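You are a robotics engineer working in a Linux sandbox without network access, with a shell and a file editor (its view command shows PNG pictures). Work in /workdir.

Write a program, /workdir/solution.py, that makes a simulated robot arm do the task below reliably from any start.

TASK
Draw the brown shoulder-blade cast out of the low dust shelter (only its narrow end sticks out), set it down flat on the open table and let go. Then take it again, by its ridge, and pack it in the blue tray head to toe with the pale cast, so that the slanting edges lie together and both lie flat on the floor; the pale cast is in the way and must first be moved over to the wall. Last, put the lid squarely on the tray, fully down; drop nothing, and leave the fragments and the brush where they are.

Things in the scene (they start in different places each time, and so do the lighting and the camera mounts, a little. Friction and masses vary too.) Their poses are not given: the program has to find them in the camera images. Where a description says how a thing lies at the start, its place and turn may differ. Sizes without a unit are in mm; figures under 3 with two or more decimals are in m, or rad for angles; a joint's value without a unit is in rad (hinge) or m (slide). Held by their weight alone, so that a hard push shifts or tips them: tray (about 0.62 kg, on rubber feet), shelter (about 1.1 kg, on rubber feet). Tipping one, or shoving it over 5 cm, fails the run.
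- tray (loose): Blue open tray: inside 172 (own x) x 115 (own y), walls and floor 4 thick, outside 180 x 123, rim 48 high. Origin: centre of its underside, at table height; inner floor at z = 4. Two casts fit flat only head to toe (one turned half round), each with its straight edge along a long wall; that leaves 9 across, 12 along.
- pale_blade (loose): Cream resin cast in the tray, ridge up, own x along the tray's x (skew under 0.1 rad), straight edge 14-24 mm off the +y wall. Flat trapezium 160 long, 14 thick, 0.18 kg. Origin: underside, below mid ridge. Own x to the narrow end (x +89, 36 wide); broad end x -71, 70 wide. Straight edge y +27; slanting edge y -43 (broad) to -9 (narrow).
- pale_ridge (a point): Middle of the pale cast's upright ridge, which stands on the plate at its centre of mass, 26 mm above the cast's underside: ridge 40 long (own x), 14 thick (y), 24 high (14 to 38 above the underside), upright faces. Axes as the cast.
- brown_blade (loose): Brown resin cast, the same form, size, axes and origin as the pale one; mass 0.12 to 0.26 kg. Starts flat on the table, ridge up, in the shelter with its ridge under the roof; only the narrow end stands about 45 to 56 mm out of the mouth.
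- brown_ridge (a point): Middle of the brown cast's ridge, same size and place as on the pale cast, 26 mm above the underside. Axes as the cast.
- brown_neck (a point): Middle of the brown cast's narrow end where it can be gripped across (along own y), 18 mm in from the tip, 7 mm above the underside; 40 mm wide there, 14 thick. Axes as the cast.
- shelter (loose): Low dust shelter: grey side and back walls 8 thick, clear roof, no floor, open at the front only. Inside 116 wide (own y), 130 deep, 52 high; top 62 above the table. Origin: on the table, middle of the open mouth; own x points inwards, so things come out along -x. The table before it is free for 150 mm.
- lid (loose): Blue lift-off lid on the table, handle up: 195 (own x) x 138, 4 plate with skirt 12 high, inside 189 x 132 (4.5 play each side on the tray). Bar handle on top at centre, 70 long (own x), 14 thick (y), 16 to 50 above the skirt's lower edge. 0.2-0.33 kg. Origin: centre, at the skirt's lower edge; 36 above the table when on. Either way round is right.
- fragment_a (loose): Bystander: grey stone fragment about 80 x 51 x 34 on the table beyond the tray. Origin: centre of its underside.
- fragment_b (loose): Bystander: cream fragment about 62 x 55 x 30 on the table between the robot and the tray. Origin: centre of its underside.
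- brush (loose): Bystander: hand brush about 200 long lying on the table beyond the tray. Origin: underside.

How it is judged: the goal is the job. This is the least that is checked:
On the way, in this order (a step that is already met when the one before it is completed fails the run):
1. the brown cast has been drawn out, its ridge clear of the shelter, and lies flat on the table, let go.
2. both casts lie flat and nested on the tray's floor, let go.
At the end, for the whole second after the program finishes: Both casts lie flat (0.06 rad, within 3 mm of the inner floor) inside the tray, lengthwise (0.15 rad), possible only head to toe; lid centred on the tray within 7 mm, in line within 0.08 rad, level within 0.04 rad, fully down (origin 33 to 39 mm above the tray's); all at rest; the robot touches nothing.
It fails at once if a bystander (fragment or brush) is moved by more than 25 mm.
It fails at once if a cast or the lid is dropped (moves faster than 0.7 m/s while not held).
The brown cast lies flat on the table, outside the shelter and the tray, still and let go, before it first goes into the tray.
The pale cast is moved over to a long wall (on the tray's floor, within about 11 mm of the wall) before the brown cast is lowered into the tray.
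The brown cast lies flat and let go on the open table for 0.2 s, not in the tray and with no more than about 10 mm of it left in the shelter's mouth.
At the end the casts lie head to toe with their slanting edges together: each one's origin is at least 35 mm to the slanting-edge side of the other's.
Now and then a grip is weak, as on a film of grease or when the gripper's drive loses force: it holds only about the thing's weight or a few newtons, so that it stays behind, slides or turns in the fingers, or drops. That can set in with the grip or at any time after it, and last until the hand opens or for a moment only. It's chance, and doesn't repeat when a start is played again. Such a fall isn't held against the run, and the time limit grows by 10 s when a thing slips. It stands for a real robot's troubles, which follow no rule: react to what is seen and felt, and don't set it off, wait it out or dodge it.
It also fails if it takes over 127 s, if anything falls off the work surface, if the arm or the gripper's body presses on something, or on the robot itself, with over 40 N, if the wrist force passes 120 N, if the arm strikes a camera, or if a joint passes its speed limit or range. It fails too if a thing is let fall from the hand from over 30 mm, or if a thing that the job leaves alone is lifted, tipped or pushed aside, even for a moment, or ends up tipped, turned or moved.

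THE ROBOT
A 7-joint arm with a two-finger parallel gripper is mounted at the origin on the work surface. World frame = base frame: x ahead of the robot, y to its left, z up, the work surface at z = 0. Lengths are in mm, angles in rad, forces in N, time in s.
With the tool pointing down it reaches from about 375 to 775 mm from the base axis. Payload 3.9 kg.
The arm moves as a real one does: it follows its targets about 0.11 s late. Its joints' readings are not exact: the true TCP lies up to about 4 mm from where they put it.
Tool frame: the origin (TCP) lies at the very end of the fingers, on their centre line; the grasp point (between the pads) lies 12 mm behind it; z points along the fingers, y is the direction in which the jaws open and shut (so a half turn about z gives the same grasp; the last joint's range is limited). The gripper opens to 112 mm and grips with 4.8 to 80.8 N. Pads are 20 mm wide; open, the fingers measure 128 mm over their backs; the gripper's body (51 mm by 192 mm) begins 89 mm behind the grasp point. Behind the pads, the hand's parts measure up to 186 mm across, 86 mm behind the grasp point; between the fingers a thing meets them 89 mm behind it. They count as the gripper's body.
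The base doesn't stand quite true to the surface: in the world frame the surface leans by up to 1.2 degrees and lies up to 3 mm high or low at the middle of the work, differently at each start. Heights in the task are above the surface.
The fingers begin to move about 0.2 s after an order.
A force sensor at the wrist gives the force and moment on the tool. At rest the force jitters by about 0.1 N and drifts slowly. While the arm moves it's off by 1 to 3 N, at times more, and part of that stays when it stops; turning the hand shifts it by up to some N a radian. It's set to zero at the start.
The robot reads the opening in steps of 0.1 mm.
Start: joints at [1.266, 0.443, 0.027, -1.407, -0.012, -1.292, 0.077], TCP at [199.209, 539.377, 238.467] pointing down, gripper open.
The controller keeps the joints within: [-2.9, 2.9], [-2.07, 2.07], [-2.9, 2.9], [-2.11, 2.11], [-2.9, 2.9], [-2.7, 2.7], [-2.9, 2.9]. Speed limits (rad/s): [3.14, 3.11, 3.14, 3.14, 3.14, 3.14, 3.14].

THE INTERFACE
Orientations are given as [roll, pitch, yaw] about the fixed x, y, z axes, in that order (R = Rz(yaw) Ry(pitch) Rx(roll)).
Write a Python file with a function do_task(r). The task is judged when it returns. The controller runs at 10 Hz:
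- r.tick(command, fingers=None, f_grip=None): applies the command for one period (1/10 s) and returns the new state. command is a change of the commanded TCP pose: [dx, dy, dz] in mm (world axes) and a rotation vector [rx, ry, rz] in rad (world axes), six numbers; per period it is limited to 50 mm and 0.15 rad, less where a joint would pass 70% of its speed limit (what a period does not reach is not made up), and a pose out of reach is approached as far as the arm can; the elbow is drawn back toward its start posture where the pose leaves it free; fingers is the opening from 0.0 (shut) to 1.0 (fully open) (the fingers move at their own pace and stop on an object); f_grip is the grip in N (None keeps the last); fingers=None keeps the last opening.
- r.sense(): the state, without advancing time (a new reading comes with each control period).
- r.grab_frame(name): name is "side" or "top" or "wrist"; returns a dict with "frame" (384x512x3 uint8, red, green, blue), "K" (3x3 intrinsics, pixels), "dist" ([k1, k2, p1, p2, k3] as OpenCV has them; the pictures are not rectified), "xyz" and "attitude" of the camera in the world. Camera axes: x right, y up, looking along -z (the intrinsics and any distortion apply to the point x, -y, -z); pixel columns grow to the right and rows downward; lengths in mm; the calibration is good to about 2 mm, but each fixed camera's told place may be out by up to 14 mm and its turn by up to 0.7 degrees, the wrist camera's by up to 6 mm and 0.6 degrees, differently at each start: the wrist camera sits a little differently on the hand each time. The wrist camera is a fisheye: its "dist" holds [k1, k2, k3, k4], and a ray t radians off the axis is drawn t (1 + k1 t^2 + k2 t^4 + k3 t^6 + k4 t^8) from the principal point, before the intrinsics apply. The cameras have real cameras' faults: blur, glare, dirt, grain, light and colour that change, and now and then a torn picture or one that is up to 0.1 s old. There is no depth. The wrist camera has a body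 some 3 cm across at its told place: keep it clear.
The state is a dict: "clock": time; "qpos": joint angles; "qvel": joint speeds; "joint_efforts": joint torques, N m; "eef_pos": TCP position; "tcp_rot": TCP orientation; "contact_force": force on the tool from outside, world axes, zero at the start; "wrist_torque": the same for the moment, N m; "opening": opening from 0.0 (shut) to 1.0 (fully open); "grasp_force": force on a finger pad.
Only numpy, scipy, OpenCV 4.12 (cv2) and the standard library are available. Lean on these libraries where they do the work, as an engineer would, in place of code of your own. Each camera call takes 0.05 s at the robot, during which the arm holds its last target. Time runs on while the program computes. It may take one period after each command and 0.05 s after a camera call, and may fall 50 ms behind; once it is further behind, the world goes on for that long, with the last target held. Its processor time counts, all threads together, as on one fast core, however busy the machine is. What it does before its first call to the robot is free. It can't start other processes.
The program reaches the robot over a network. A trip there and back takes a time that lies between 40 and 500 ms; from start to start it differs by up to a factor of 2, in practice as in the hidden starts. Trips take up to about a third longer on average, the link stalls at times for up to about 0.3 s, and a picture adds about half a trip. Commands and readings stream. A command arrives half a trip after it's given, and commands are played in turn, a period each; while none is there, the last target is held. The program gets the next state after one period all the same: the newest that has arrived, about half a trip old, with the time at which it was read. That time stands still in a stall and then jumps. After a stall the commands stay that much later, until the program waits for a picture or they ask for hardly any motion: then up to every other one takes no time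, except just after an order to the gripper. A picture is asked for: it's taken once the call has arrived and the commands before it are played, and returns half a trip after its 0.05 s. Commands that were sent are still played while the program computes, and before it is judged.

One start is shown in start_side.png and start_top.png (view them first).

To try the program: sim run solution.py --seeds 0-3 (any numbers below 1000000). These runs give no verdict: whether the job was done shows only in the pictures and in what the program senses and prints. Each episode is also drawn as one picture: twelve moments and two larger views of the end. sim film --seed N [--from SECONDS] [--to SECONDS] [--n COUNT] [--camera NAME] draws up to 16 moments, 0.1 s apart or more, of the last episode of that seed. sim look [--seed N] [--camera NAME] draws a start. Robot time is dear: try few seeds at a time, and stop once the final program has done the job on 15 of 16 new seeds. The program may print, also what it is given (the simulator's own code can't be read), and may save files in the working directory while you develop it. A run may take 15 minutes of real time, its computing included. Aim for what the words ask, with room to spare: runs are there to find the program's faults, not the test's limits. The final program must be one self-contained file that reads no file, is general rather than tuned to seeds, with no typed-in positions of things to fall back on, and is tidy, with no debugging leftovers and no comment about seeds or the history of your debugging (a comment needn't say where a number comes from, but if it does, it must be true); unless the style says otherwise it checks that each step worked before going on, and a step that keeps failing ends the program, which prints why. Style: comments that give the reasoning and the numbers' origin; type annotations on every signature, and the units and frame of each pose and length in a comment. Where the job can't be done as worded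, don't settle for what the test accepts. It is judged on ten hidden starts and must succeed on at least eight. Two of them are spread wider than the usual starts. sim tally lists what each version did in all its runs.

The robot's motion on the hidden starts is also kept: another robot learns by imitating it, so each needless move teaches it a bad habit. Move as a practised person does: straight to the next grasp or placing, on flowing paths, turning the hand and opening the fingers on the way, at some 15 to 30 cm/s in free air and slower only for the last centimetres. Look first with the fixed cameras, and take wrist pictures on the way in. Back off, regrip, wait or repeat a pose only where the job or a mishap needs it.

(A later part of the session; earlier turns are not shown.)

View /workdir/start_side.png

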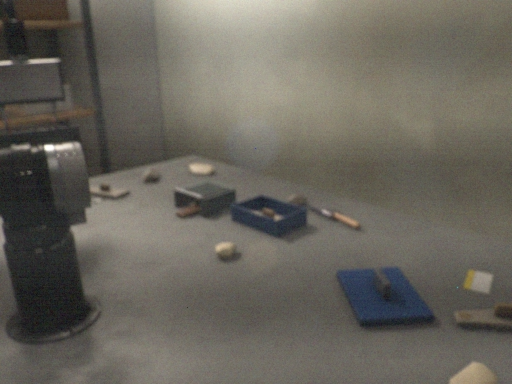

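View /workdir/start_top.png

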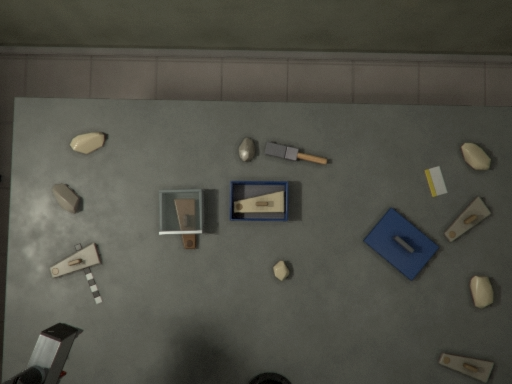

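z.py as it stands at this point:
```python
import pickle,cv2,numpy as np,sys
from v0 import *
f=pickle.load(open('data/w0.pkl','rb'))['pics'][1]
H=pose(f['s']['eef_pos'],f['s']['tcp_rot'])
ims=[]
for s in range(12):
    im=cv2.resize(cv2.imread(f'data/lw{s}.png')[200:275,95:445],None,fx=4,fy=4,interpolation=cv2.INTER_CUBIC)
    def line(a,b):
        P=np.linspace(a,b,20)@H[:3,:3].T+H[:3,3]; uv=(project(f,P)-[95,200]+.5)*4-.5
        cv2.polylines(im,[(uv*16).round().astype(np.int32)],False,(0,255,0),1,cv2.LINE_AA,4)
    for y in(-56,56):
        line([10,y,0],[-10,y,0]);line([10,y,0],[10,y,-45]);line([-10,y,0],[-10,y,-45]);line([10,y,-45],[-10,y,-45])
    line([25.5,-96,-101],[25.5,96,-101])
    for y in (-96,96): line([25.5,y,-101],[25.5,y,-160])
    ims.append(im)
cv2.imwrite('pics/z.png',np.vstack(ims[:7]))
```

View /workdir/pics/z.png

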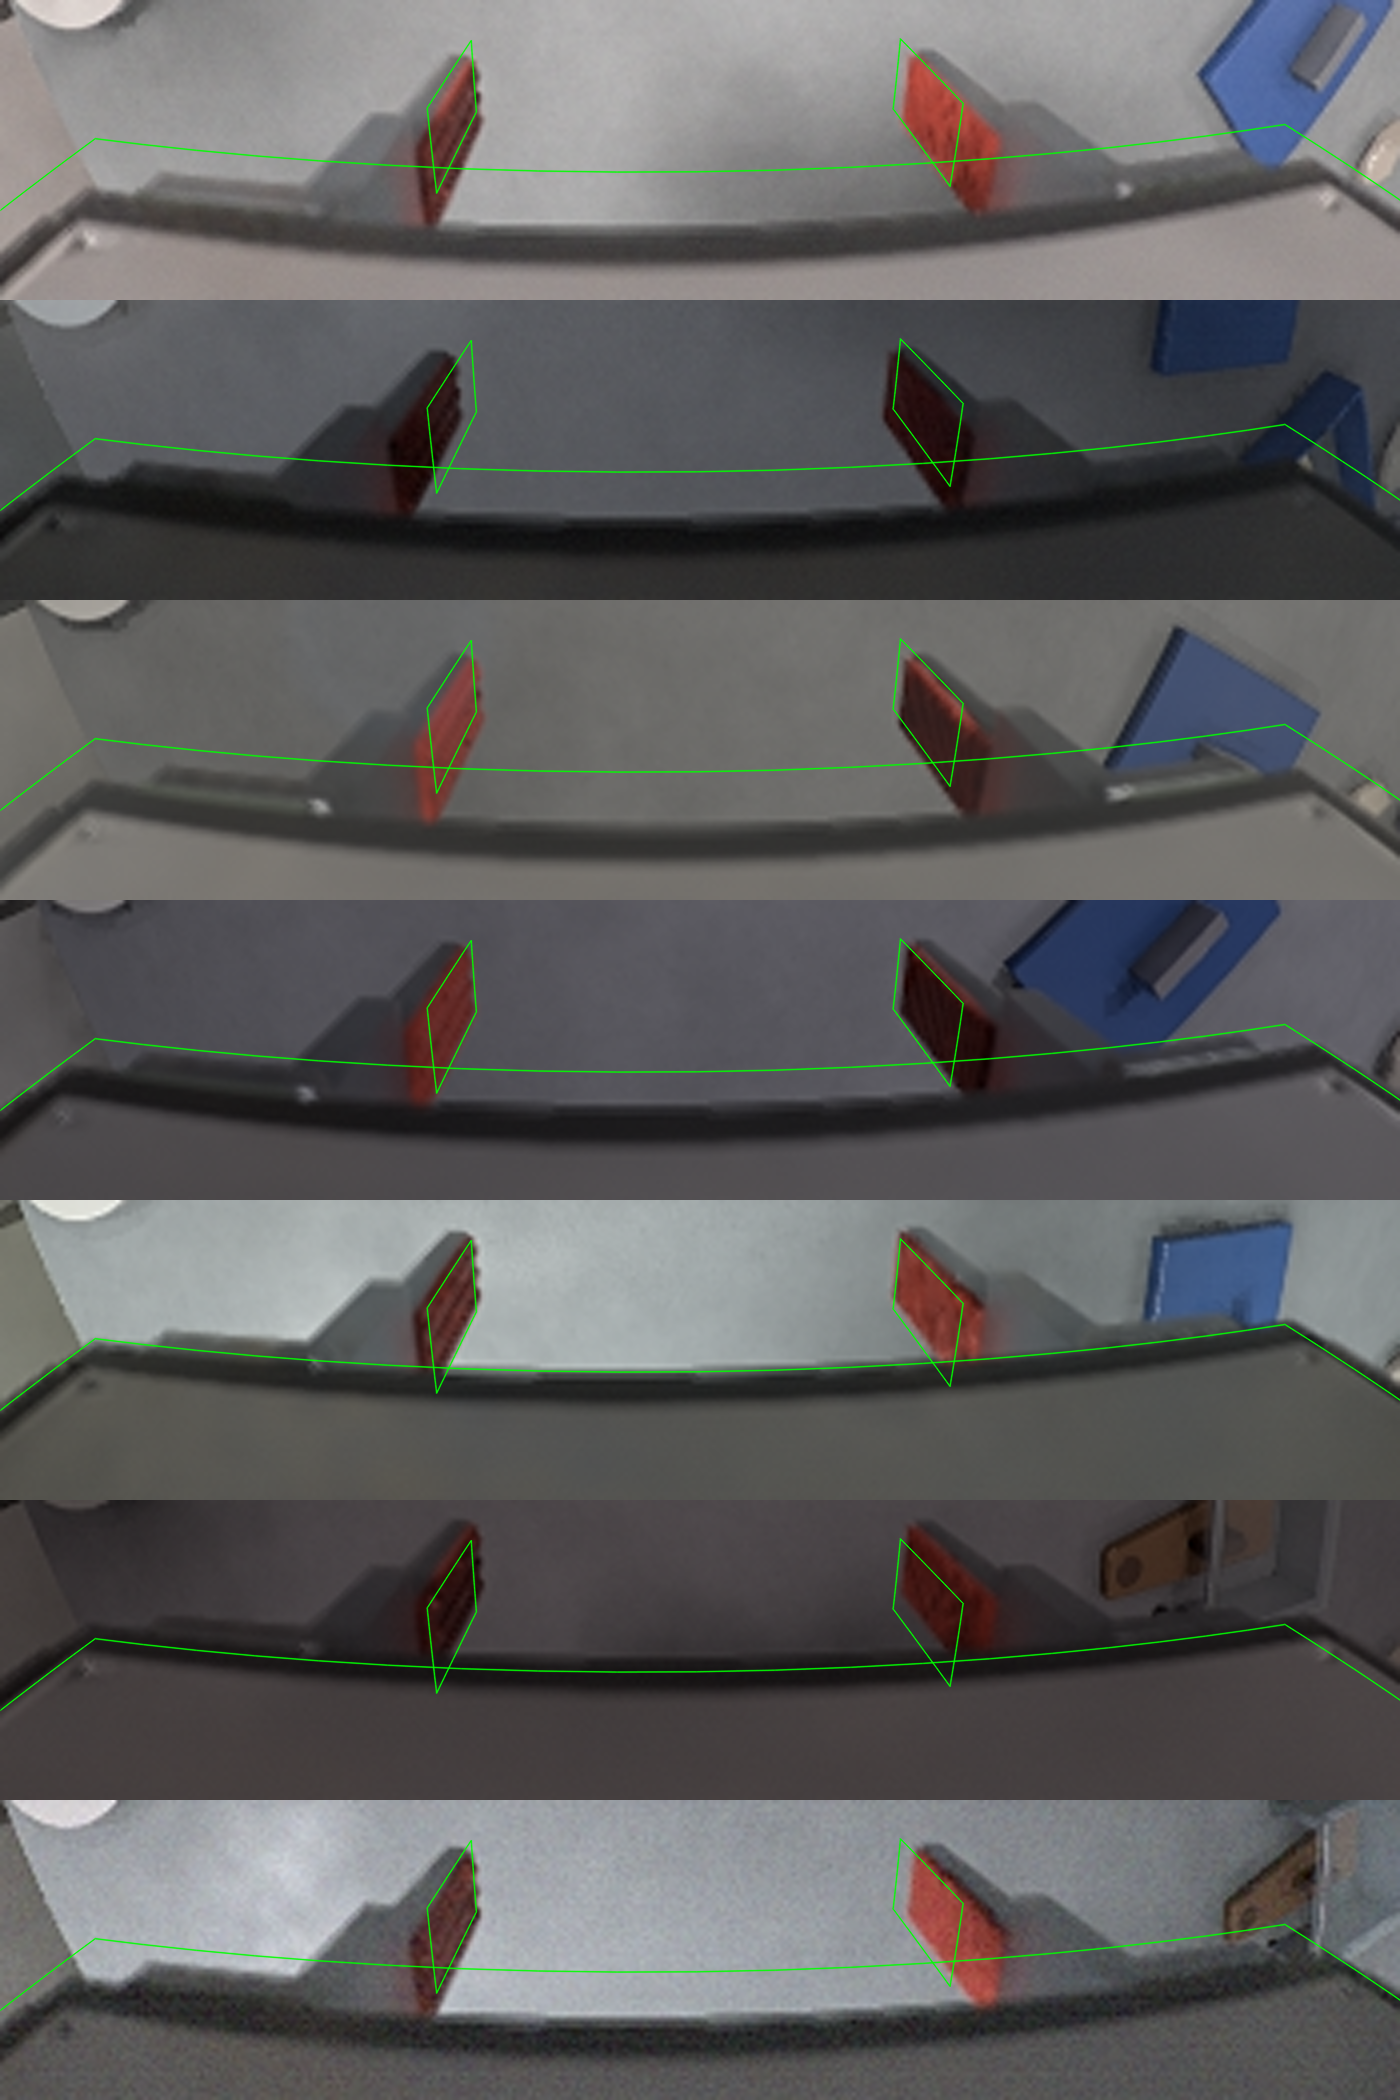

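```bash
cd /workdir; mkdir -p src; cat > src/a_vision.py <<'E'
from __future__ import annotations

from dataclasses import dataclass
from typing import Any, Callable, Iterable, Sequence

import cv2
import numpy as np
from scipy.optimize import approx_fprime
from scipy.spatial.transform import Rotation

cv2.setNumThreads(1)  # processor time counts over all threads, so more of them gain nothing

Array = np.ndarray
Numbers = Sequence[float] | np.ndarray


class Failure(Exception):
    """The job cannot go on; the text says why."""


# ---------------------------------------------------------------------------------------------
# Poses
# ---------------------------------------------------------------------------------------------

def matrix(pose: Numbers) -> Array:
    """4x4 transform (mm) of a pose [x, y, z, tilt_x, tilt_y, yaw]."""
    out = np.eye(4)
    c, s = np.cos(pose[5]), np.sin(pose[5])
    tilt = cv2.Rodrigues(np.array([pose[3], pose[4], 0.0]))[0]
    out[:3, :3] = tilt @ [[c, -s, 0.0], [s, c, 0.0], [0.0, 0.0, 1.0]]
    out[:3, 3] = pose[:3]
    return out


def pose_of(transform: Array, near_yaw: float = 0.0) -> Array:
    """Pose of a 4x4 transform (mm), with the yaw (rad) that lies within pi of near_yaw."""
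    up = transform[:3, 2]
    tilt = np.array([-up[1], up[0], 0.0]) / np.sinc(np.arccos(np.clip(up[2], -1, 1)) / np.pi)
    turn = cv2.Rodrigues(-tilt)[0] @ transform[:3, :3]
    yaw = near_yaw + wrap(np.arctan2(turn[1, 0], turn[0, 0]) - near_yaw)
    return np.array([*transform[:3, 3], tilt[0], tilt[1], yaw])


def shift(x: float = 0.0, y: float = 0.0, z: float = 0.0, yaw: float = 0.0) -> Array:
    """4x4 transform that moves by x, y, z (mm) and turns by yaw (rad)."""
    return matrix([x, y, z, 0.0, 0.0, yaw])


def wrap(angle: float, period: float = 2 * np.pi) -> float:
    """The angle (rad) brought to within half a period of zero."""
    return (angle + period / 2) % period - period / 2


def apply(transform: Array, points: Array) -> Array:
    """Points (..., 3; mm) carried by a 4x4 transform."""
    return points @ transform[:3, :3].T + transform[:3, 3]


def from_rpy(xyz: Numbers, rpy: Numbers) -> Array:
    """4x4 transform of a position (mm) and roll, pitch, yaw (rad) as the interface gives them."""
    out = shift(*xyz)
    out[:3, :3] = Rotation.from_euler("xyz", rpy).as_matrix()
    return out


def hand_of(state: dict[str, Any]) -> Array:
    """The hand frame in the world (4x4, mm) as the joints read: the tool frame, z turned up."""
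    return from_rpy(state["eef_pos"], state["tcp_rot"]) @ np.diag([1.0, -1.0, -1.0, 1.0])


# ---------------------------------------------------------------------------------------------
# Shapes: all in mm in the thing's own frame, from the task's description unless noted
# ---------------------------------------------------------------------------------------------

# Colour cues: weights on red, green, blue of a picture in which the table is (1, 1, 1). Those
# that sum to zero do not respond to shadows on the grey table.
BLUE = (-0.7, -0.3, 1.0)
NOT_BLUE = (0.7, 0.3, -1.0)
RED = (1.0, -0.5, -0.5)
CREAM = (1.0, 0.0, -0.7)
LIGHT = (0.33, 0.33, 0.33)
DARK = (-0.33, -0.33, -0.33)


def box(x0: float, x1: float, y0: float, y1: float) -> Array:
    """Corners (mm) of a rectangle, counter-clockwise."""
    return np.array([[x0, y0], [x1, y0], [x1, y1], [x0, y1]], float)


@dataclass
class Prism:
    """An upright convex prism (mm, in its owner's frame): the building block of all shapes."""
    corners: Array                  # counter-clockwise
    bottom: float
    top: float
    cue: Numbers | None = None      # higher inside the outline than outside; None: not measured
    opaque: bool = True             # whether it hides what is behind it

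    def __post_init__(self) -> None:
        along = np.roll(self.corners, -1, axis=0) - self.corners
        sides = along[:, ::-1] * [1, -1] / np.linalg.norm(along, axis=1, keepdims=True)
        self.normals = np.vstack([np.pad(sides, ((0, 0), (0, 1))), [0, 0, -1], [0, 0, 1]])
        self.offsets = np.r_[np.sum(sides * self.corners, axis=1), -self.bottom, self.top]
        self.centre = np.r_[self.corners.mean(axis=0), (self.bottom + self.top) / 2]

    def outline(self, eye: Array, spacing: float = 4.0) -> tuple[Array, Array]:
        """Points on the silhouette seen from eye, and the edges' directions (own frame, mm)."""
        facing = self.normals @ eye > self.offsets
        points, directions = [], []
        for i, (a, b) in enumerate(zip(self.corners, np.roll(self.corners, -1, axis=0))):
            level = self.bottom if facing[i] else self.top
            edges = [(np.r_[a, level], np.r_[b, level])]
            if facing[i] != facing[(i - 1) % len(self.corners)]:
                edges.append((np.r_[a, self.bottom], np.r_[a, self.top]))
            for start, end in edges:
                length = np.linalg.norm(end - start)
                steps = np.arange(3.0, length - 2.9, spacing)  # corners are blurred: leave out 3 mm
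                points.append(start + np.outer(steps, end - start) / length)
                directions.append(np.tile((end - start) / length, (len(steps), 1)))
        return np.vstack(points), np.vstack(directions)

    def hides(self, eye: Array, points: Array, margin: float = 2.0) -> Array:
        """Which points the prism, grown sideways by margin, hides from eye (own frame, mm)."""
        room = self.offsets + margin * (self.normals[:, 2] == 0) - self.normals @ eye
        rate = (points - eye) @ self.normals.T + 1e-9
        enter = np.where(rate < 0, room / rate, 0.0).max(axis=1)
        leave = np.where(rate > 0, room / rate, 0.995).min(axis=1)
        return enter < np.minimum(leave, 0.995)


CAST = np.array([[-71, -43], [89, -9], [89, 27], [-71, 27]], float)
RIDGE = box(-20, 20, -7, 7)
FLOOR = 4.0         # the tray's inner floor above its underside
RIM = 48.0          # the tray's rim above its underside
LID_ON = 36.0       # the lid's origin above the tray's when it is on
ROOF = 62.0         # the shelter's top above the table
FULL_OPENING = 112.0

SHAPES = {
    "tray": [Prism(box(-90, 90, -61.5, 61.5), 0, RIM, BLUE, opaque=False),
             Prism(box(-90, 90, 57.5, 61.5), 0, RIM), Prism(box(-90, 90, -61.5, -57.5), 0, RIM),
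             Prism(box(86, 90, -61.5, 61.5), 0, RIM), Prism(box(-90, -86, -61.5, 61.5), 0, RIM)],
    "pale": [Prism(CAST, 0, 14, CREAM), Prism(RIDGE, 14, 38)],
    "brown": [Prism(CAST, 0, 14, RED), Prism(RIDGE, 14, 38)],
    "lid": [Prism(box(-97.5, 97.5, -69, 69), 0, 16, BLUE), Prism(box(-35, 35, -7, 7), 16, 50, NOT_BLUE)],
    "shelter": [Prism(box(0, 10, -66, 66), 52, ROOF),
                Prism(box(0, 138, 58, 66), 0, ROOF), Prism(box(0, 138, -66, -58), 0, ROOF)],
}

HS = dict(bx=25.5, by=96.0, bz=101.0, pl=55.0, pt=2.0, px=10.0, pz=0.0, py=0.0)


def hand_shape(opening: float) -> list[Prism]:
    """The gripper in the hand frame (mm) with the pads opening mm apart."""
    h = HS
    shape = [Prism(box(-h['bx'], h['bx'], -h['by'], h['by']), h['bz'], 150, DARK)]
    for side in (1, -1):
        def span(inner: float, outer: float) -> list[float]:
            return sorted([side * (opening / 2 + inner), side * (opening / 2 + outer)])
        shape += [Prism(box(-h['px'], h['px'], *span(h['py'], h['pt'])), h['pz'], h['pl'], RED),
                  Prism(box(-11, 11, *span(4, 8)), 0, 50),
                  Prism(box(-13, 13, *span(4, 14)), 45, 98)]
    return shape


# ---------------------------------------------------------------------------------------------
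# Pictures
# ---------------------------------------------------------------------------------------------

class Picture:
    """One camera frame, balanced so that the table is (1, 1, 1)."""

    def __init__(self, frame: dict[str, Any]) -> None:
        self.intrinsics, self.distortion = np.array(frame["K"]), np.array(frame["dist"])
        self.told = from_rpy(frame["xyz"], frame["attitude"])  # camera in the world, mm
        self.image = cv2.GaussianBlur(frame["frame"].astype(np.float32), (0, 0), 0.7)
        # Most of the surface around the middle of the view is bare table, so its median colour
        # is the light's. Rows from 240 on are left out: the wrist camera sees the gripper there.
        self.image /= np.median(self.image[110:240:3, 100:412:3].reshape(-1, 3), axis=0) + 1.0

    def project(self, points: Array) -> Array:
        """Pixels (N, 2) of points (N, 3) in the camera's frame (mm)."""
        rays = (points * [1, -1, -1])[:, None]
        model = cv2.fisheye if len(self.distortion) == 4 else cv2
        zero = np.zeros(3)
        return model.projectPoints(rays, zero, zero, self.intrinsics, self.distortion)[0][:, 0]

    def sample(self, pixels: Array, cue: Numbers) -> Array:
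        """A colour cue at pixels (rows, columns, 2)."""
        colours = cv2.remap(self.image, pixels.astype(np.float32), None, cv2.INTER_LINEAR,
                            borderMode=cv2.BORDER_REPLICATE)
        return colours @ np.float32(cue)

    def find_edges(self, pixels: Array, outward: Array, cue: Numbers, reach: float) -> tuple[Array, Array]:
        """How far out (px) from each pixel the cue falls most steeply, and whether it clearly does."""
        steps = np.arange(-reach - 1.5, reach + 1.6, 0.5)
        across = pixels[:, None] + steps[:, None] * outward[:, None]
        along = (outward[:, ::-1] * [1, -1])[:, None]
        profile = np.mean([self.sample(across + k * along, cue) for k in (-1.2, 0.0, 1.2)], axis=0)
        fall, steps = profile[:, :-4] - profile[:, 4:], steps[2:-2]  # over 2 px
        peaks = (fall[:, 1:-1] >= fall[:, :-2]) & (fall[:, 1:-1] > fall[:, 2:])
        # Of several edges the nearer is the likelier.
        merit = peaks * fall[:, 1:-1] * np.exp(-(steps[1:-1] / reach) ** 2)
        rows, best = np.arange(len(pixels)), merit.argmax(axis=1) + 1
        before, peak, after = (fall[rows, best + k] for k in (-1, 0, 1))
        vertex = 0.25 * (after - before) / np.maximum(2 * peak - before - after, 1e-6)
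        return steps[best] + np.clip(vertex, -0.5, 0.5), peaks[rows, best - 1] & (peak > 0.035)


@dataclass
class Pattern:
    """How a thing looks from above: areas (own frame, mm), painted in turn, that are high (+1),
    low (-1) or of no account (0) in a cue."""
    cue: Numbers
    limits: tuple[float, float]     # the cue is clipped to these, so that no glint outvotes the shape
    height: float                   # of the areas above the thing's origin, mm
    areas: list[tuple[Array, int]]


AROUND_CAST = CAST + np.sign(CAST - [0, 9]) * 10
PATTERNS = {
    "tray": Pattern(BLUE, (0.0, 0.25), RIM, [(box(-102, 102, -74, 74), -1), (box(-90, 90, -61.5, 61.5), 1),
                                            (box(-82, 82, -53, 53), 0), (box(-70, 70, -40, 40), -1)]),
    "lid": Pattern(BLUE, (0.0, 0.25), 16, [(box(-110, 110, -81, 81), -1), (box(-97, 97, -69, 69), 1)]),
    "pale": Pattern(CREAM, (0.0, 0.6), 14, [(AROUND_CAST, -1), (CAST, 1)]),
    "brown": Pattern(RED, (0.0, 0.25), 14, [(AROUND_CAST, -1), (CAST, 1)]),
    "shelter": Pattern(LIGHT, (0.0, 2.0), ROOF, [(box(-7, 145, -73, 73), -1), (box(0, 138, -66, 66), 1),
                                                (box(9, 130, -58, 58), -1), (box(16, 123, -51, 51), 0)]),
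}


def search(picture: Picture, camera: Array, pattern: Pattern, span: Numbers, yaws: Iterable[float],
           cell: float, level: float = 0.0,
           blank: Callable[[Array], Array] | None = None) -> tuple[Array, float]:
    """Best match of a pattern in a plan view of the picture: the pose and the contrast found.

    camera (4x4), the result, the origin's span of +-x, +-y and its height level are all in one
    frame, in mm; cell is the plan's grain. blank tells which points of the plan to pass over.
    """
    half = int(max(np.linalg.norm(corners, axis=1).max() for corners, _ in pattern.areas) / cell) + 1
    xs, ys = (cell * np.arange(-(n := int(s / cell) + half), n + 1) for s in span)
    grid = np.stack(np.meshgrid(xs, ys, [level + pattern.height]), axis=-1)[:, :, 0]
    pixels = picture.project(apply(np.linalg.inv(camera), grid.reshape(-1, 3)))
    plan = np.clip(picture.sample(pixels.reshape(len(ys), len(xs), 2), pattern.cue), *pattern.limits)
    if blank is not None:
        plan[blank(grid.reshape(-1, 3)).reshape(plan.shape)] = pattern.limits[0]
    matches = []
    for yaw in yaws:
        paint = np.zeros((2 * half + 1, 2 * half + 1), np.float32)
        for corners, sign in pattern.areas:
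            spots = corners @ shift(yaw=yaw)[:2, :2].T / cell + half
            cv2.fillConvexPoly(paint, np.round(spots * 16).astype(np.int32), sign, shift=4)
        kernel = (paint > 0) / np.sum(paint > 0) - (paint < 0) / np.sum(paint < 0)
        _, score, _, (i, j) = cv2.minMaxLoc(cv2.matchTemplate(plan, np.float32(kernel), cv2.TM_CCORR))
        matches.append((np.array([xs[i + half], ys[j + half], level, 0, 0, yaw]), score))
    return max(matches, key=lambda match: match[1])


# ---------------------------------------------------------------------------------------------
# What is known about the scene
# ---------------------------------------------------------------------------------------------

class Scene:
    """Poses of the things, each in its parent's frame (mm, rad), with their joint covariance.

    An iterated Kalman filter: every wrist picture updates the things in view, the table's lean
    and the camera's seat together, from the distances between drawn and seen outlines.
    """
    NAMES = ("table", "hand", "camera", "tray", "pale", "brown", "lid", "shelter")
    EDGE_SIGMA = 1.0  # px; more than one point's scatter, as points along an edge err together

    def __init__(self) -> None:
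        self.mean = np.zeros(6 * len(self.NAMES))
        self.covariance = np.eye(len(self.mean))
        self.slot = {name: np.arange(6 * i, 6 * i + 6) for i, name in enumerate(self.NAMES)}
        self.parent: dict[str, str | None] = {}
        self.opening = FULL_OPENING  # mm, in the latest picture

    def put(self, name: str, parent: str | None, pose: Numbers, sigma: Numbers) -> None:
        """Start a thing afresh at a pose +- sigma (mm, rad) in parent's frame (None: the world)."""
        slot = self.slot[name]
        self.parent[name], self.mean[slot] = parent, pose
        self.covariance[slot] = self.covariance[:, slot] = 0.0
        self.loosen(name, sigma)

    def loosen(self, name: str, sigma: Numbers) -> None:
        """Allow that a thing has moved by about sigma (mm, rad, in its parent's frame)."""
        self.covariance[self.slot[name], self.slot[name]] += np.square(sigma) + 1e-10

    def world(self, name: str | None, mean: Array | None = None) -> Array:
        """A thing's frame in the world (4x4, mm)."""
        if name is None:
            return np.eye(4)
        mean = self.mean if mean is None else mean
        return self.world(self.parent[name], mean) @ matrix(mean[self.slot[name]])

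    def between(self, frame: str, name: str, mean: Array | None = None) -> Array:
        """A thing's frame in another's (4x4, mm)."""
        return np.linalg.inv(self.world(frame, mean)) @ self.world(name, mean)

    def shape(self, name: str) -> list[Prism]:
        """The prisms a thing is made of (own frame, mm)."""
        return hand_shape(self.opening) if name == "hand" else SHAPES.get(name, [])

    def hidden(self, points: Array, by: Iterable[str], own: Prism | None = None) -> Array:
        """Which points (camera frame, mm) lie behind the named things, other than the prism own."""
        out = np.zeros(len(points), bool)
        for name in by:
            camera = self.between(name, "camera")
            for prism in self.shape(name):
                if prism.opaque and not (own is not None and np.array_equal(prism.centre, own.centre)):
                    out |= prism.hides(camera[:3, 3], apply(camera, points))
        return out

    def measure(self, picture: Picture, name: str, reach: float) -> tuple[Array, Array, Array, Array]:
        """A thing's visible outline: points (own frame, mm), outward normals in the picture,
        the edges found within reach (px), and whether one was."""
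        to_camera = self.between("camera", name)
        parts = [(np.zeros((0, 3)), np.zeros((0, 2)), np.zeros((0, 2)), np.zeros(0, bool))]
        for prism in self.shape(name):
            if prism.cue is None:
                continue
            points, directions = prism.outline(np.linalg.inv(to_camera)[:3, 3])
            others = [other for other in self.parent if other != name]
            if name == "hand":
                keep = ~self.hidden(apply(to_camera, points), [name], prism) | (prism.cue == DARK)
            else:
                keep = ~self.hidden(apply(to_camera, points), others)
            if not keep.any():
                continue
            points, directions = points[keep], directions[keep]
            pixels = picture.project(apply(to_camera, points))
            along = picture.project(apply(to_camera, points + directions)) - pixels
            outward = along[:, ::-1] * [1, -1] / np.linalg.norm(along, axis=1, keepdims=True)
            inside = picture.project(apply(to_camera, prism.centre[None]))
            outward *= np.sign(np.sum((pixels - inside) * outward, axis=1, keepdims=True))
            distance, found = picture.find_edges(pixels, outward, prism.cue, reach)
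            parts.append((points, outward, pixels + distance[:, None] * outward, found))
        return tuple(np.concatenate(column) for column in zip(*parts))

    def fit(self, picture: Picture, names: Sequence[str],
            reaches: Numbers = (5, 4, 3, 2, 2)) -> dict[str, float]:
        """Update from the named things' outlines, searching within each of reaches (px) in turn.
        Returns for each the share of its visible outline that lies within 1 px of an edge."""
        prior, information = self.mean.copy(), np.linalg.inv(self.covariance)
        for reach in reaches:
            hessian, gradient, support = information.copy(), information @ (prior - self.mean), {}
            for name in names:
                points, outward, edges, found = self.measure(picture, name, reach)
                if not found.any():
                    support[name] = 0.0
                    continue
                free = np.unique(np.concatenate([self.slot[n] for n in self.chain(name) ^ self.chain("camera")]))

                def misses(values: Array) -> Array:
                    mean = self.mean.copy()
                    mean[free] = values
                    drawn = picture.project(apply(self.between("camera", name, mean), points))
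                    return np.sum((drawn - edges) * outward, axis=1)

                miss = misses(self.mean[free])
                jacobian = approx_fprime(self.mean[free], misses, 1e-5)
                # Cauchy weights: shadows, glints and dirt give false edges that must not pull.
                weight = found / (1 + (3 * miss / reach) ** 2) / self.EDGE_SIGMA ** 2
                hessian[np.ix_(free, free)] += jacobian.T @ (weight[:, None] * jacobian)
                gradient[free] -= jacobian.T @ (weight * miss)
                support[name] = float(np.mean(found & (np.abs(miss) < 1.0)))
            self.mean = self.mean + np.linalg.solve(hessian, gradient)
        self.covariance = np.linalg.inv(hessian)
        return support

    def chain(self, name: str | None) -> set[str]:
        """A thing and all the frames it hangs from."""
        return set() if name is None else {name} | self.chain(self.parent[name])
E
cat > dev.py <<'E'
import sys,pickle,time; sys.path.insert(0,'src')
from a_vision import *
import a_vision as V
np.set_printoptions(precision=3,suppress=True,linewidth=200)
def draw(sc,pic,raw,names,roi=(90,30,430,290),k=3):
    x0,y0,x1,y1=roi
    im=raw[y0:y1,x0:x1,::-1].astype(np.float32); im=np.clip(im*130/np.median(im),0,255).astype(np.uint8)
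    im=cv2.resize(im,None,fx=k,fy=k,interpolation=cv2.INTER_CUBIC)
    for n in names:
        P,o,e,f=sc.measure(pic,n,2)
        if not len(P): continue
        d=pic.project(apply(sc.between('camera',n),P))
        for a,b,ok,oo in zip(d,e,f,o):
            q=tuple((((a-[x0,y0]+.5)*k-.5)*16).round().astype(int).tolist())
            good=ok and abs((a-b)@oo)<1
            cv2.circle(im,q,18,(0,255,0) if good else (255,0,255),-1,cv2.LINE_AA,4)
    return im
def tile(ims,n):
    ims=list(ims)
    while len(ims)%n: ims.append(ims[0]*0)
    return np.vstack([np.hstack(ims[i:i+n]) for i in range(0,len(ims),n)])
E
cat > cal.py <<'E'
from dev import *
f0=pickle.load(open('data/w0.pkl','rb'))['pics'][1]
H=hand_of(f0['s']); mount=pose_of(np.linalg.inv(H)@from_rpy(f0['xyz'],f0['attitude'])); print(mount)
def run(show=False):
  out=[];ims=[];res={}
  for s in range(30):
    f=dict(f0); f['frame']=cv2.imread(f'data/lw{s}.png')[:,:,::-1]
    pic=Picture(f); sc=Scene(); sc.put('hand',None,pose_of(H),np.zeros(6)); sc.put('camera','hand',mount,[3,3,3,.005,.005,.005])
    t=time.time();sup=sc.fit(pic,['hand'],(16,12,8,5,3,2,2))
    d=sc.mean[sc.slot['camera']]-mount; out.append(d)
    P,o,e,fo=sc.measure(pic,'hand',2); dd=np.sum((e-pic.project(apply(sc.between('camera','hand'),P)))*o,1)
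    for p,m,k in zip(P,dd,fo):
        if k: res.setdefault(tuple(p.round(1)),[]).append(m)
    if show: print(s,d,sup,round(time.time()-t,3)); ims.append(draw(sc,pic,f['frame'],['hand'],(40,200,480,300),2))
  out=np.array(out); print(out.mean(0),out.std(0), np.sqrt(np.diag(sc.covariance))[12:18])
  if show:
    cv2.imwrite('pics/z.png',tile(ims[:18],2))
    for k,v in res.items():
        if k[2]<100 or abs(k[1])>95 or int(k[1])%16==3: print(np.array(k),len(v),np.round([np.median(v),np.std(v)],2))
for a in sys.argv[1:]: k,v=a.split('='); HS[k]=float(v)
run(True)
E
python3 cal.py
```

View /workdir/pics/z.png

```text
[ 72.425  11.942 190.799  -0.      0.237  -1.571]
0 [ 3.781  2.167 -8.194 -0.003  0.003 -0.005] {'hand': 0.5306122448979592} 0.036
1 [ 2.47  -2.708 -7.335 -0.003  0.001  0.001] {'hand': 0.4666666666666667} 0.036
2 [ 5.116  0.78  -6.487  0.005  0.007  0.007] {'hand': 0.5255102040816326} 0.038
3 [ 0.226  0.461 -9.491  0.001  0.005 -0.   ] {'hand': 0.538860103626943} 0.038
4 [-1.392  0.517 -1.956 -0.002 -0.004 -0.004] {'hand': 0.5638297872340425} 0.034
5 [-3.509  1.353 -4.549  0.003  0.005  0.005] {'hand': 0.5080213903743316} 0.036
6 [  0.283   2.027 -10.196  -0.     -0.004  -0.002] {'hand': 0.49740932642487046} 0.035
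7 [ 0.196 -0.823 -8.001  0.001  0.001 -0.   ] {'hand': 0.5233160621761658} 0.035
8 [ 1.624 -1.602 -7.969  0.003  0.001  0.007] {'hand': 0.5384615384615384} 0.035
9 [ 1.338  2.335 -8.856  0.002  0.01   0.001] {'hand': 0.5282051282051282} 0.035
10 [ 3.757 -2.806 -3.616 -0.004  0.003 -0.003] {'hand': 0.533678756476684} 0.035
11 [ 4.909  1.824 -4.862  0.004  0.003  0.004] {'hand': 0.5204081632653061} 0.036
12 [ -1.558  -0.23  -10.126   0.001  -0.      0.   ] {'hand': 0.5595854922279793} 0.035
13 [  1.462   2.921 -10.182   0.005   0.01    0.004] {'hand': 0.5408163265306123} 0.036
14 [ 3.226  1.955 -2.751  0.     0.004  0.001] {'hand': 0.3626943005181347} 0.035
15 [-1.232 -4.407 -9.485 -0.002 -0.004  0.001] {'hand': 0.5129533678756477} 0.034
16 [ 3.132 -0.549 -3.116  0.002 -0.001  0.003] {'hand': 0.3626943005181347} 0.037
17 [ -2.781  -1.041 -10.571   0.003   0.004   0.006] {'hand': 0.5} 0.036
18 [ 3.636  0.695 -2.515  0.001 -0.003  0.003] {'hand': 0.38341968911917096} 0.039
19 [ 2.601 -2.448 -6.67   0.001  0.007  0.007] {'hand': 0.49230769230769234} 0.036
20 [-0.391  0.555 -8.332 -0.    -0.003 -0.002] {'hand': 0.5129533678756477} 0.037
21 [-1.186  0.718 -8.529  0.004  0.006  0.004] {'hand': 0.5181347150259067} 0.034
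22 [ 3.156  1.223 -5.506  0.002  0.01  -0.001] {'hand': 0.5128205128205128} 0.037
23 [ 1.31   0.742 -4.03   0.004 -0.002  0.004] {'hand': 0.41450777202072536} 0.035
24 [-3.533 -3.657 -5.278 -0.002  0.009 -0.002] {'hand': 0.4787234042553192} 0.038
25 [ 3.462 -2.308 -7.131 -0.003  0.006 -0.   ] {'hand': 0.5306122448979592} 0.038
26 [ 4.479 -1.15  -7.258  0.    -0.005  0.004] {'hand': 0.49489795918367346} 0.037
27 [ 0.5    3.427 -5.241  0.005  0.007  0.001] {'hand': 0.533678756476684} 0.035
28 [-1.661 -1.672 -5.005  0.002  0.007  0.004] {'hand': 0.5368421052631579} 0.035
29 [ 4.152  0.937 -2.906  0.     0.008 -0.005] {'hand': 0.42487046632124353} 0.035
[ 1.252 -0.026 -6.538  0.001  0.003  0.001] [2.507 1.974 2.575 0.003 0.005 0.003] [0.266 0.815 0.417 0.004 0.002 0.003]
[ 25.5 -93.  101. ] 23 [-0.12  0.36]
[ 25.5 -77.  101. ] 28 [-0.18  0.55]
[ 25.5 -61.  101. ] 30 [-0.18  0.63]
[ 25.5 -45.  101. ] 25 [-0.72  0.34]
[ 25.5 -13.  101. ] 25 [0.14 0.33]
[ 25.5   3.  101. ] 25 [0.15 0.29]
[ 25.5  19.  101. ] 25 [0.23 0.31]
[ 25.5  35.  101. ] 25 [-0.01  0.35]
[ 25.5  51.  101. ] 25 [-1.26  0.3 ]
[ 25.5  67.  101. ] 29 [0.06 0.83]
[ 25.5  83.  101. ] 30 [0.69 0.84]
[ 25.5 -96.  104. ] 27 [-0.85  0.37]
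[ 25.5 -96.  108. ] 30 [-0.75  0.31]
[ 25.5 -96.  112. ] 30 [-0.24  0.38]
[ 25.5 -96.  116. ] 30 [-0.21  0.35]
[ 25.5 -96.  120. ] 30 [-0.04  0.38]
[ 25.5 -96.  124. ] 30 [0.11 0.29]
[ 25.5 -96.  128. ] 30 [0.11 0.29]
[ 25.5 -96.  132. ] 30 [0.07 0.23]
[ 25.5 -96.  136. ] 30 [0.01 0.29]
[ 25.5 -96.  140. ] 30 [0.06 0.33]
[ 25.5 -96.  144. ] 30 [0.01 0.32]
[ 25.5  96.  104. ] 25 [-1.3   0.22]
[ 25.5  96.  108. ] 29 [-1.24  0.22]
[ 25.5  96.  112. ] 30 [-0.06  0.48]
[ 25.5  96.  116. ] 30 [0.   0.47]
[ 25.5  96.  120. ] 30 [0.04 0.14]
[ 25.5  96.  124. ] 30 [0.04 0.15]
[ 25.5  96.  128. ] 30 [0.11 0.16]
[ 25.5  96.  132. ] 30 [0.12 0.21]
[ 25.5  96.  136. ] 30 [0.25 0.21]
[ 25.5  96.  140. ] 30 [0.31 0.19]
[ 25.5  96.  144. ] 30 [0.29 0.19]
[-7. 56.  0.] 30 [0.77 0.5 ]
[-3. 56.  0.] 30 [0.87 0.49]
[ 1. 56.  0.] 30 [0.77 0.51]
[ 5. 56.  0.] 30 [0.72 0.47]
[-10.  56.   3.] 30 [-0.38  0.2 ]
[-10.  56.   7.] 30 [-0.42  0.21]
[-10.  56.  11.] 30 [-0.39  0.24]
[-10.  56.  15.] 30 [-0.37  0.24]
[-10.  56.  19.] 30 [-0.36  0.25]
[-10.  56.  23.] 30 [-0.4   0.24]
[-10.  56.  27.] 27 [-0.39  0.22]
[-10.  56.  31.] 25 [-0.37  0.27]
[-10.  56.  35.] 11 [-0.5   0.32]
[ 7. 58. 55.] 12 [0.22 1.67]
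[10. 58.  3.] 30 [0.08 0.16]
[10. 58.  7.] 30 [0.03 0.14]
[10. 58. 11.] 30 [0.02 0.14]
[10. 58. 15.] 30 [0.   0.15]
[10. 58. 19.] 30 [0.02 0.14]
[10. 58. 23.] 30 [0.   0.15]
[10. 58. 27.] 30 [0.03 0.15]
[10. 58. 31.] 30 [0.06 0.12]
[10. 58. 35.] 30 [-0.01  0.13]
[10. 58. 39.] 30 [-0.07  0.14]
[10. 58. 43.] 30 [-0.15  0.19]
[10. 58. 47.] 30 [-0.24  0.43]
[10. 58. 51.] 27 [-0.87  0.51]
[ 10. -58.   3.] 30 [-0.02  0.22]
[ 10. -58.   7.] 30 [0.04 0.21]
[ 10. -58.  11.] 30 [0.06 0.24]
[ 10. -58.  15.] 30 [0.08 0.25]
[ 10. -58.  19.] 30 [0.1  0.26]
[ 10. -58.  23.] 30 [0.1  0.27]
[ 10. -58.  27.] 30 [0.16 0.24]
[ 10. -58.  31.] 30 [0.17 0.24]
[ 10. -58.  35.] 30 [0.12 0.24]
[ 10. -58.  39.] 30 [0.18 0.26]
[ 10. -58.  43.] 30 [0.13 0.35]
[ 10. -58.  47.] 29 [0.1  0.48]
[ 10. -58.  51.] 25 [-0.28  0.9 ]
[  7. -56.   0.] 29 [1.36 0.89]
[  3. -56.   0.] 29 [1.42 0.92]
[ -1. -56.   0.] 30 [1.49 0.82]
[ -5. -56.   0.] 29 [1.46 0.81]
[-10. -56.   3.] 30 [-0.31  0.31]
[-10. -56.   7.] 30 [-0.23  0.25]
[-10. -56.  11.] 30 [-0.32  0.18]
[-10. -56.  15.] 30 [-0.32  0.19]
[-10. -56.  19.] 30 [-0.33  0.25]
[-10. -56.  23.] 30 [-0.32  0.22]
[-10. -56.  27.] 27 [-0.35  0.2 ]
[-10. -56.  31.] 25 [-0.42  0.25]
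[-10. -56.  35.] 11 [-0.5   0.31]
[ 25.5 -29.  101. ] 10 [-1.14  0.6 ]
[ 3. 58. 55.] 8 [-0.58  1.34]
[ 21.5 -96.  150. ] 1 [0.37 0.  ]
[  5. -58.  55.] 4 [1.44 1.19]
[ -9.5  96.  150. ] 1 [2.15 0.  ]
[-21.5  96.  150. ] 1 [1.75 0.  ]
```

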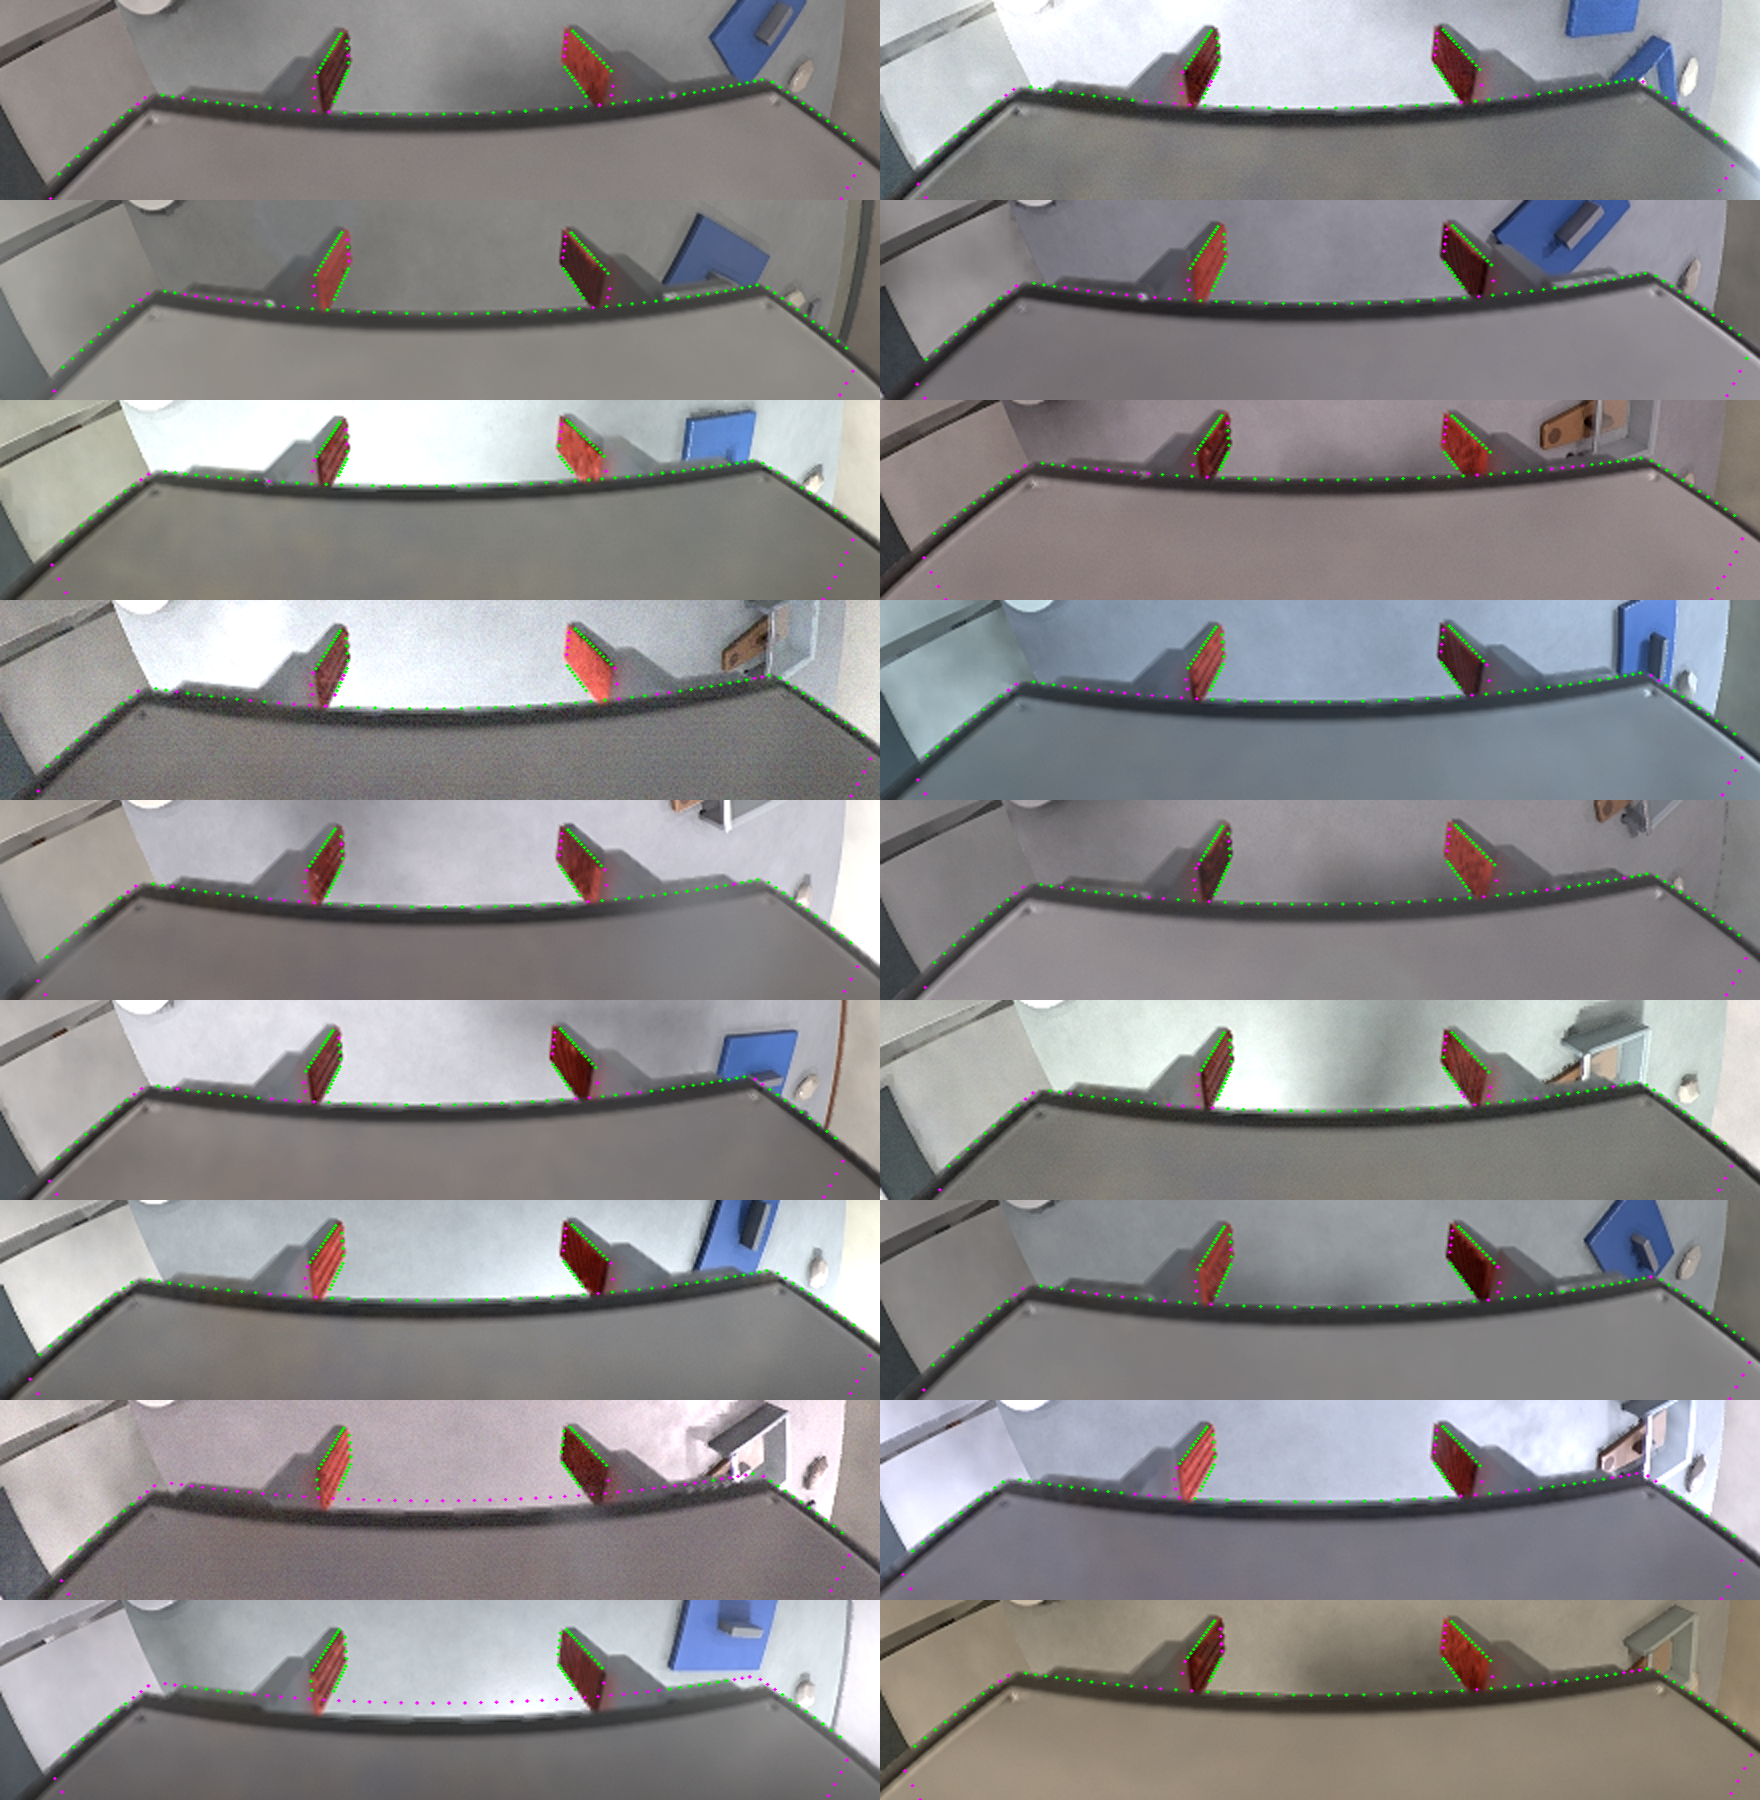

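```bash
cd /workdir; cat > cal2.py <<'E'
from dev import *
from scipy.optimize import least_squares
f0=pickle.load(open('data/w0.pkl','rb'))['pics'][1]
H=hand_of(f0['s']); mount=pose_of(np.linalg.inv(H)@from_rpy(f0['xyz'],f0['attitude']))
HS.update(bx=24,by=94,bz=99)
obs=[]
for s in range(30):
    f=dict(f0); f['frame']=cv2.imread(f'data/lw{s}.png')[:,:,::-1]
    pic=Picture(f); sc=Scene(); sc.put('hand',None,pose_of(H),np.zeros(6)); sc.put('camera','hand',mount,[3,3,3,.005,.005,.005])
    sup=sc.fit(pic,['hand'],(16,16,12,8,5,3,2,2))
    P,o,e,fo=sc.measure(pic,'hand',3)
    body=P[:,2]>90
    k=fo&np.where(body,(P[:,2]<149)&((abs(P[:,1])<30)|(P[:,2]>110)),P[:,2]<42)
    obs.append((P[k],o[k],e[k],sc.mean[12:18]-mount))
names=['bx','by','bz','pt','pz','py','pxf','pxb']; x0=np.array([24,94,99,2,0,0,10,-10.]); sig=np.array([5,5,5,1,1,1,1,1])
def pts(P,x):
    Q=P.copy(); b=P[:,2]>90; sg=np.sign(P[:,1])
    Q[b,0]=x[0]; m=b&(P[:,2]>110); Q[m,1]=sg[m]*x[1]; Q[b&~m,2]=x[2]
    out=~b&(abs(P[:,1])>57); Q[out,1]=sg[out]*(56+x[3]); inn=~b&~out; Q[inn,1]=sg[inn]*(56+x[5]); Q[~b&(P[:,2]<1),2]=x[4]
    Q[~b&(P[:,0]>9.9),0]=x[6];Q[~b&(P[:,0]<-9.9),0]=x[7]
    return Q
def res(v,free):
    x=x0.copy(); x[free]=v[:len(free)]; r=[(x-x0)/sig]
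    for i,(P,o,e,_) in enumerate(obs):
        d=v[len(free)+6*i:][:6]
        r+=[np.sum((pic.project(apply(np.linalg.inv(matrix(mount+d)),pts(P,x)))-e)*o,1)/.5,d/[3,3,3,.004,.004,.004]]
    return np.concatenate(r)
for free in ([0,1,2],[0,1,2,3,5],[0,1,2,3,4,5],list(range(8))):
    v=np.r_[x0[free],np.concatenate([o[3] for o in obs])]
    R=least_squares(res,v,args=(free,),loss='soft_l1',x_scale='jac',max_nfev=15)
    D=R.x[len(free):].reshape(-1,6); print(dict(zip([names[i] for i in free],R.x[:len(free)].round(2))),R.cost,'\n',D.mean(0),D.std(0),np.linalg.norm(D[:,:3],axis=1).max(),np.linalg.norm(D[:,3:],axis=1).max())
print(D)
E
python3 cal2.py
```

```text
{'bx': np.float64(24.14), 'by': np.float64(97.93), 'bz': np.float64(103.5)} 401.25524690921793 
 [ 0.748  0.13  -3.125 -0.     0.001  0.001] [2.616 2.034 2.38  0.003 0.006 0.004] 7.227914498524171 0.012120836726352275
{'bx': np.float64(23.48), 'by': np.float64(95.23), 'bz': np.float64(102.53), 'pt': np.float64(0.11), 'py': np.float64(-0.95)} 354.9376639250014 
 [-1.355 -0.227 -6.261  0.    -0.001  0.001] [2.535 1.937 2.305 0.003 0.006 0.004] 10.731848670098834 0.011444589216147742
{'bx': np.float64(24.23), 'by': np.float64(97.43), 'bz': np.float64(106.61), 'pt': np.float64(1.69), 'pz': np.float64(2.03), 'py': np.float64(0.23)} 319.48934822794587 
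 [ 0.561  0.096 -0.369  0.     0.     0.001] [2.597 2.001 2.354 0.003 0.006 0.004] 6.143275042786515 0.012157129113798362
{'bx': np.float64(23.89), 'by': np.float64(97.79), 'bz': np.float64(106.39), 'pt': np.float64(1.93), 'pz': np.float64(1.12), 'py': np.float64(0.53), 'pxf': np.float64(9.58), 'pxb': np.float64(-10.61)} 318.9899425280032 
 [ 0.401  0.139 -0.288  0.     0.     0.001] [2.606 2.004 2.362 0.003 0.006 0.004] 6.305166935385562 0.012313142270478339
[[ 2.972  2.651 -0.885 -0.005  0.001 -0.005]
 [ 1.56  -2.949 -0.416 -0.004 -0.002 -0.002]
 [ 4.489  0.914  1.273  0.005  0.005  0.007]
 [-0.623  0.751 -1.84  -0.     0.002 -0.   ]
 [-2.465  0.498  5.782 -0.002 -0.008 -0.006]
 [-4.508  1.519  3.29   0.002  0.002  0.004]
 [-0.748  2.035 -3.286 -0.002 -0.008 -0.005]
 [-0.774 -0.636 -0.572  0.001 -0.003  0.   ]
 [ 0.727 -1.129 -0.8    0.    -0.002  0.008]
 [ 0.579  2.766 -1.414  0.001  0.008  0.001]
 [ 2.944 -2.435  3.423 -0.006  0.    -0.003]
 [ 4.17   1.889  2.164  0.004  0.002  0.004]
 [-2.555  0.18  -2.793 -0.001 -0.004  0.   ]
 [ 0.856  2.709 -2.708  0.007  0.01   0.003]
 [ 2.537  1.969 -0.436 -0.     0.002 -0.001]
 [-2.472 -4.485 -2.42  -0.002 -0.01   0.001]
 [ 2.327 -0.196 -2.481  0.001 -0.004  0.004]
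 [-3.765 -0.439 -3.343  0.001  0.001  0.007]
 [ 2.779  0.715 -2.652  0.001 -0.008  0.002]
 [ 1.899 -2.329  0.335 -0.     0.006  0.006]
 [-1.477  1.045 -1.047 -0.003 -0.008 -0.002]
 [-2.014  0.66  -1.036  0.004  0.004  0.004]
 [ 2.517  1.323  2.076  0.002  0.008 -0.001]
 [ 0.384  0.808 -3.87   0.004 -0.006  0.004]
 [-4.464 -3.559  2.384 -0.002  0.006 -0.001]
 [ 2.745 -2.593 -0.021 -0.004  0.004 -0.003]
 [ 3.521 -1.149  0.038 -0.001 -0.009  0.001]
 [-0.216  3.497  2.417  0.005  0.006  0.002]
 [-2.474 -1.34   2.418 -0.     0.005  0.005]
 [ 3.578  1.466 -2.234 -0.001  0.008 -0.003]]
```

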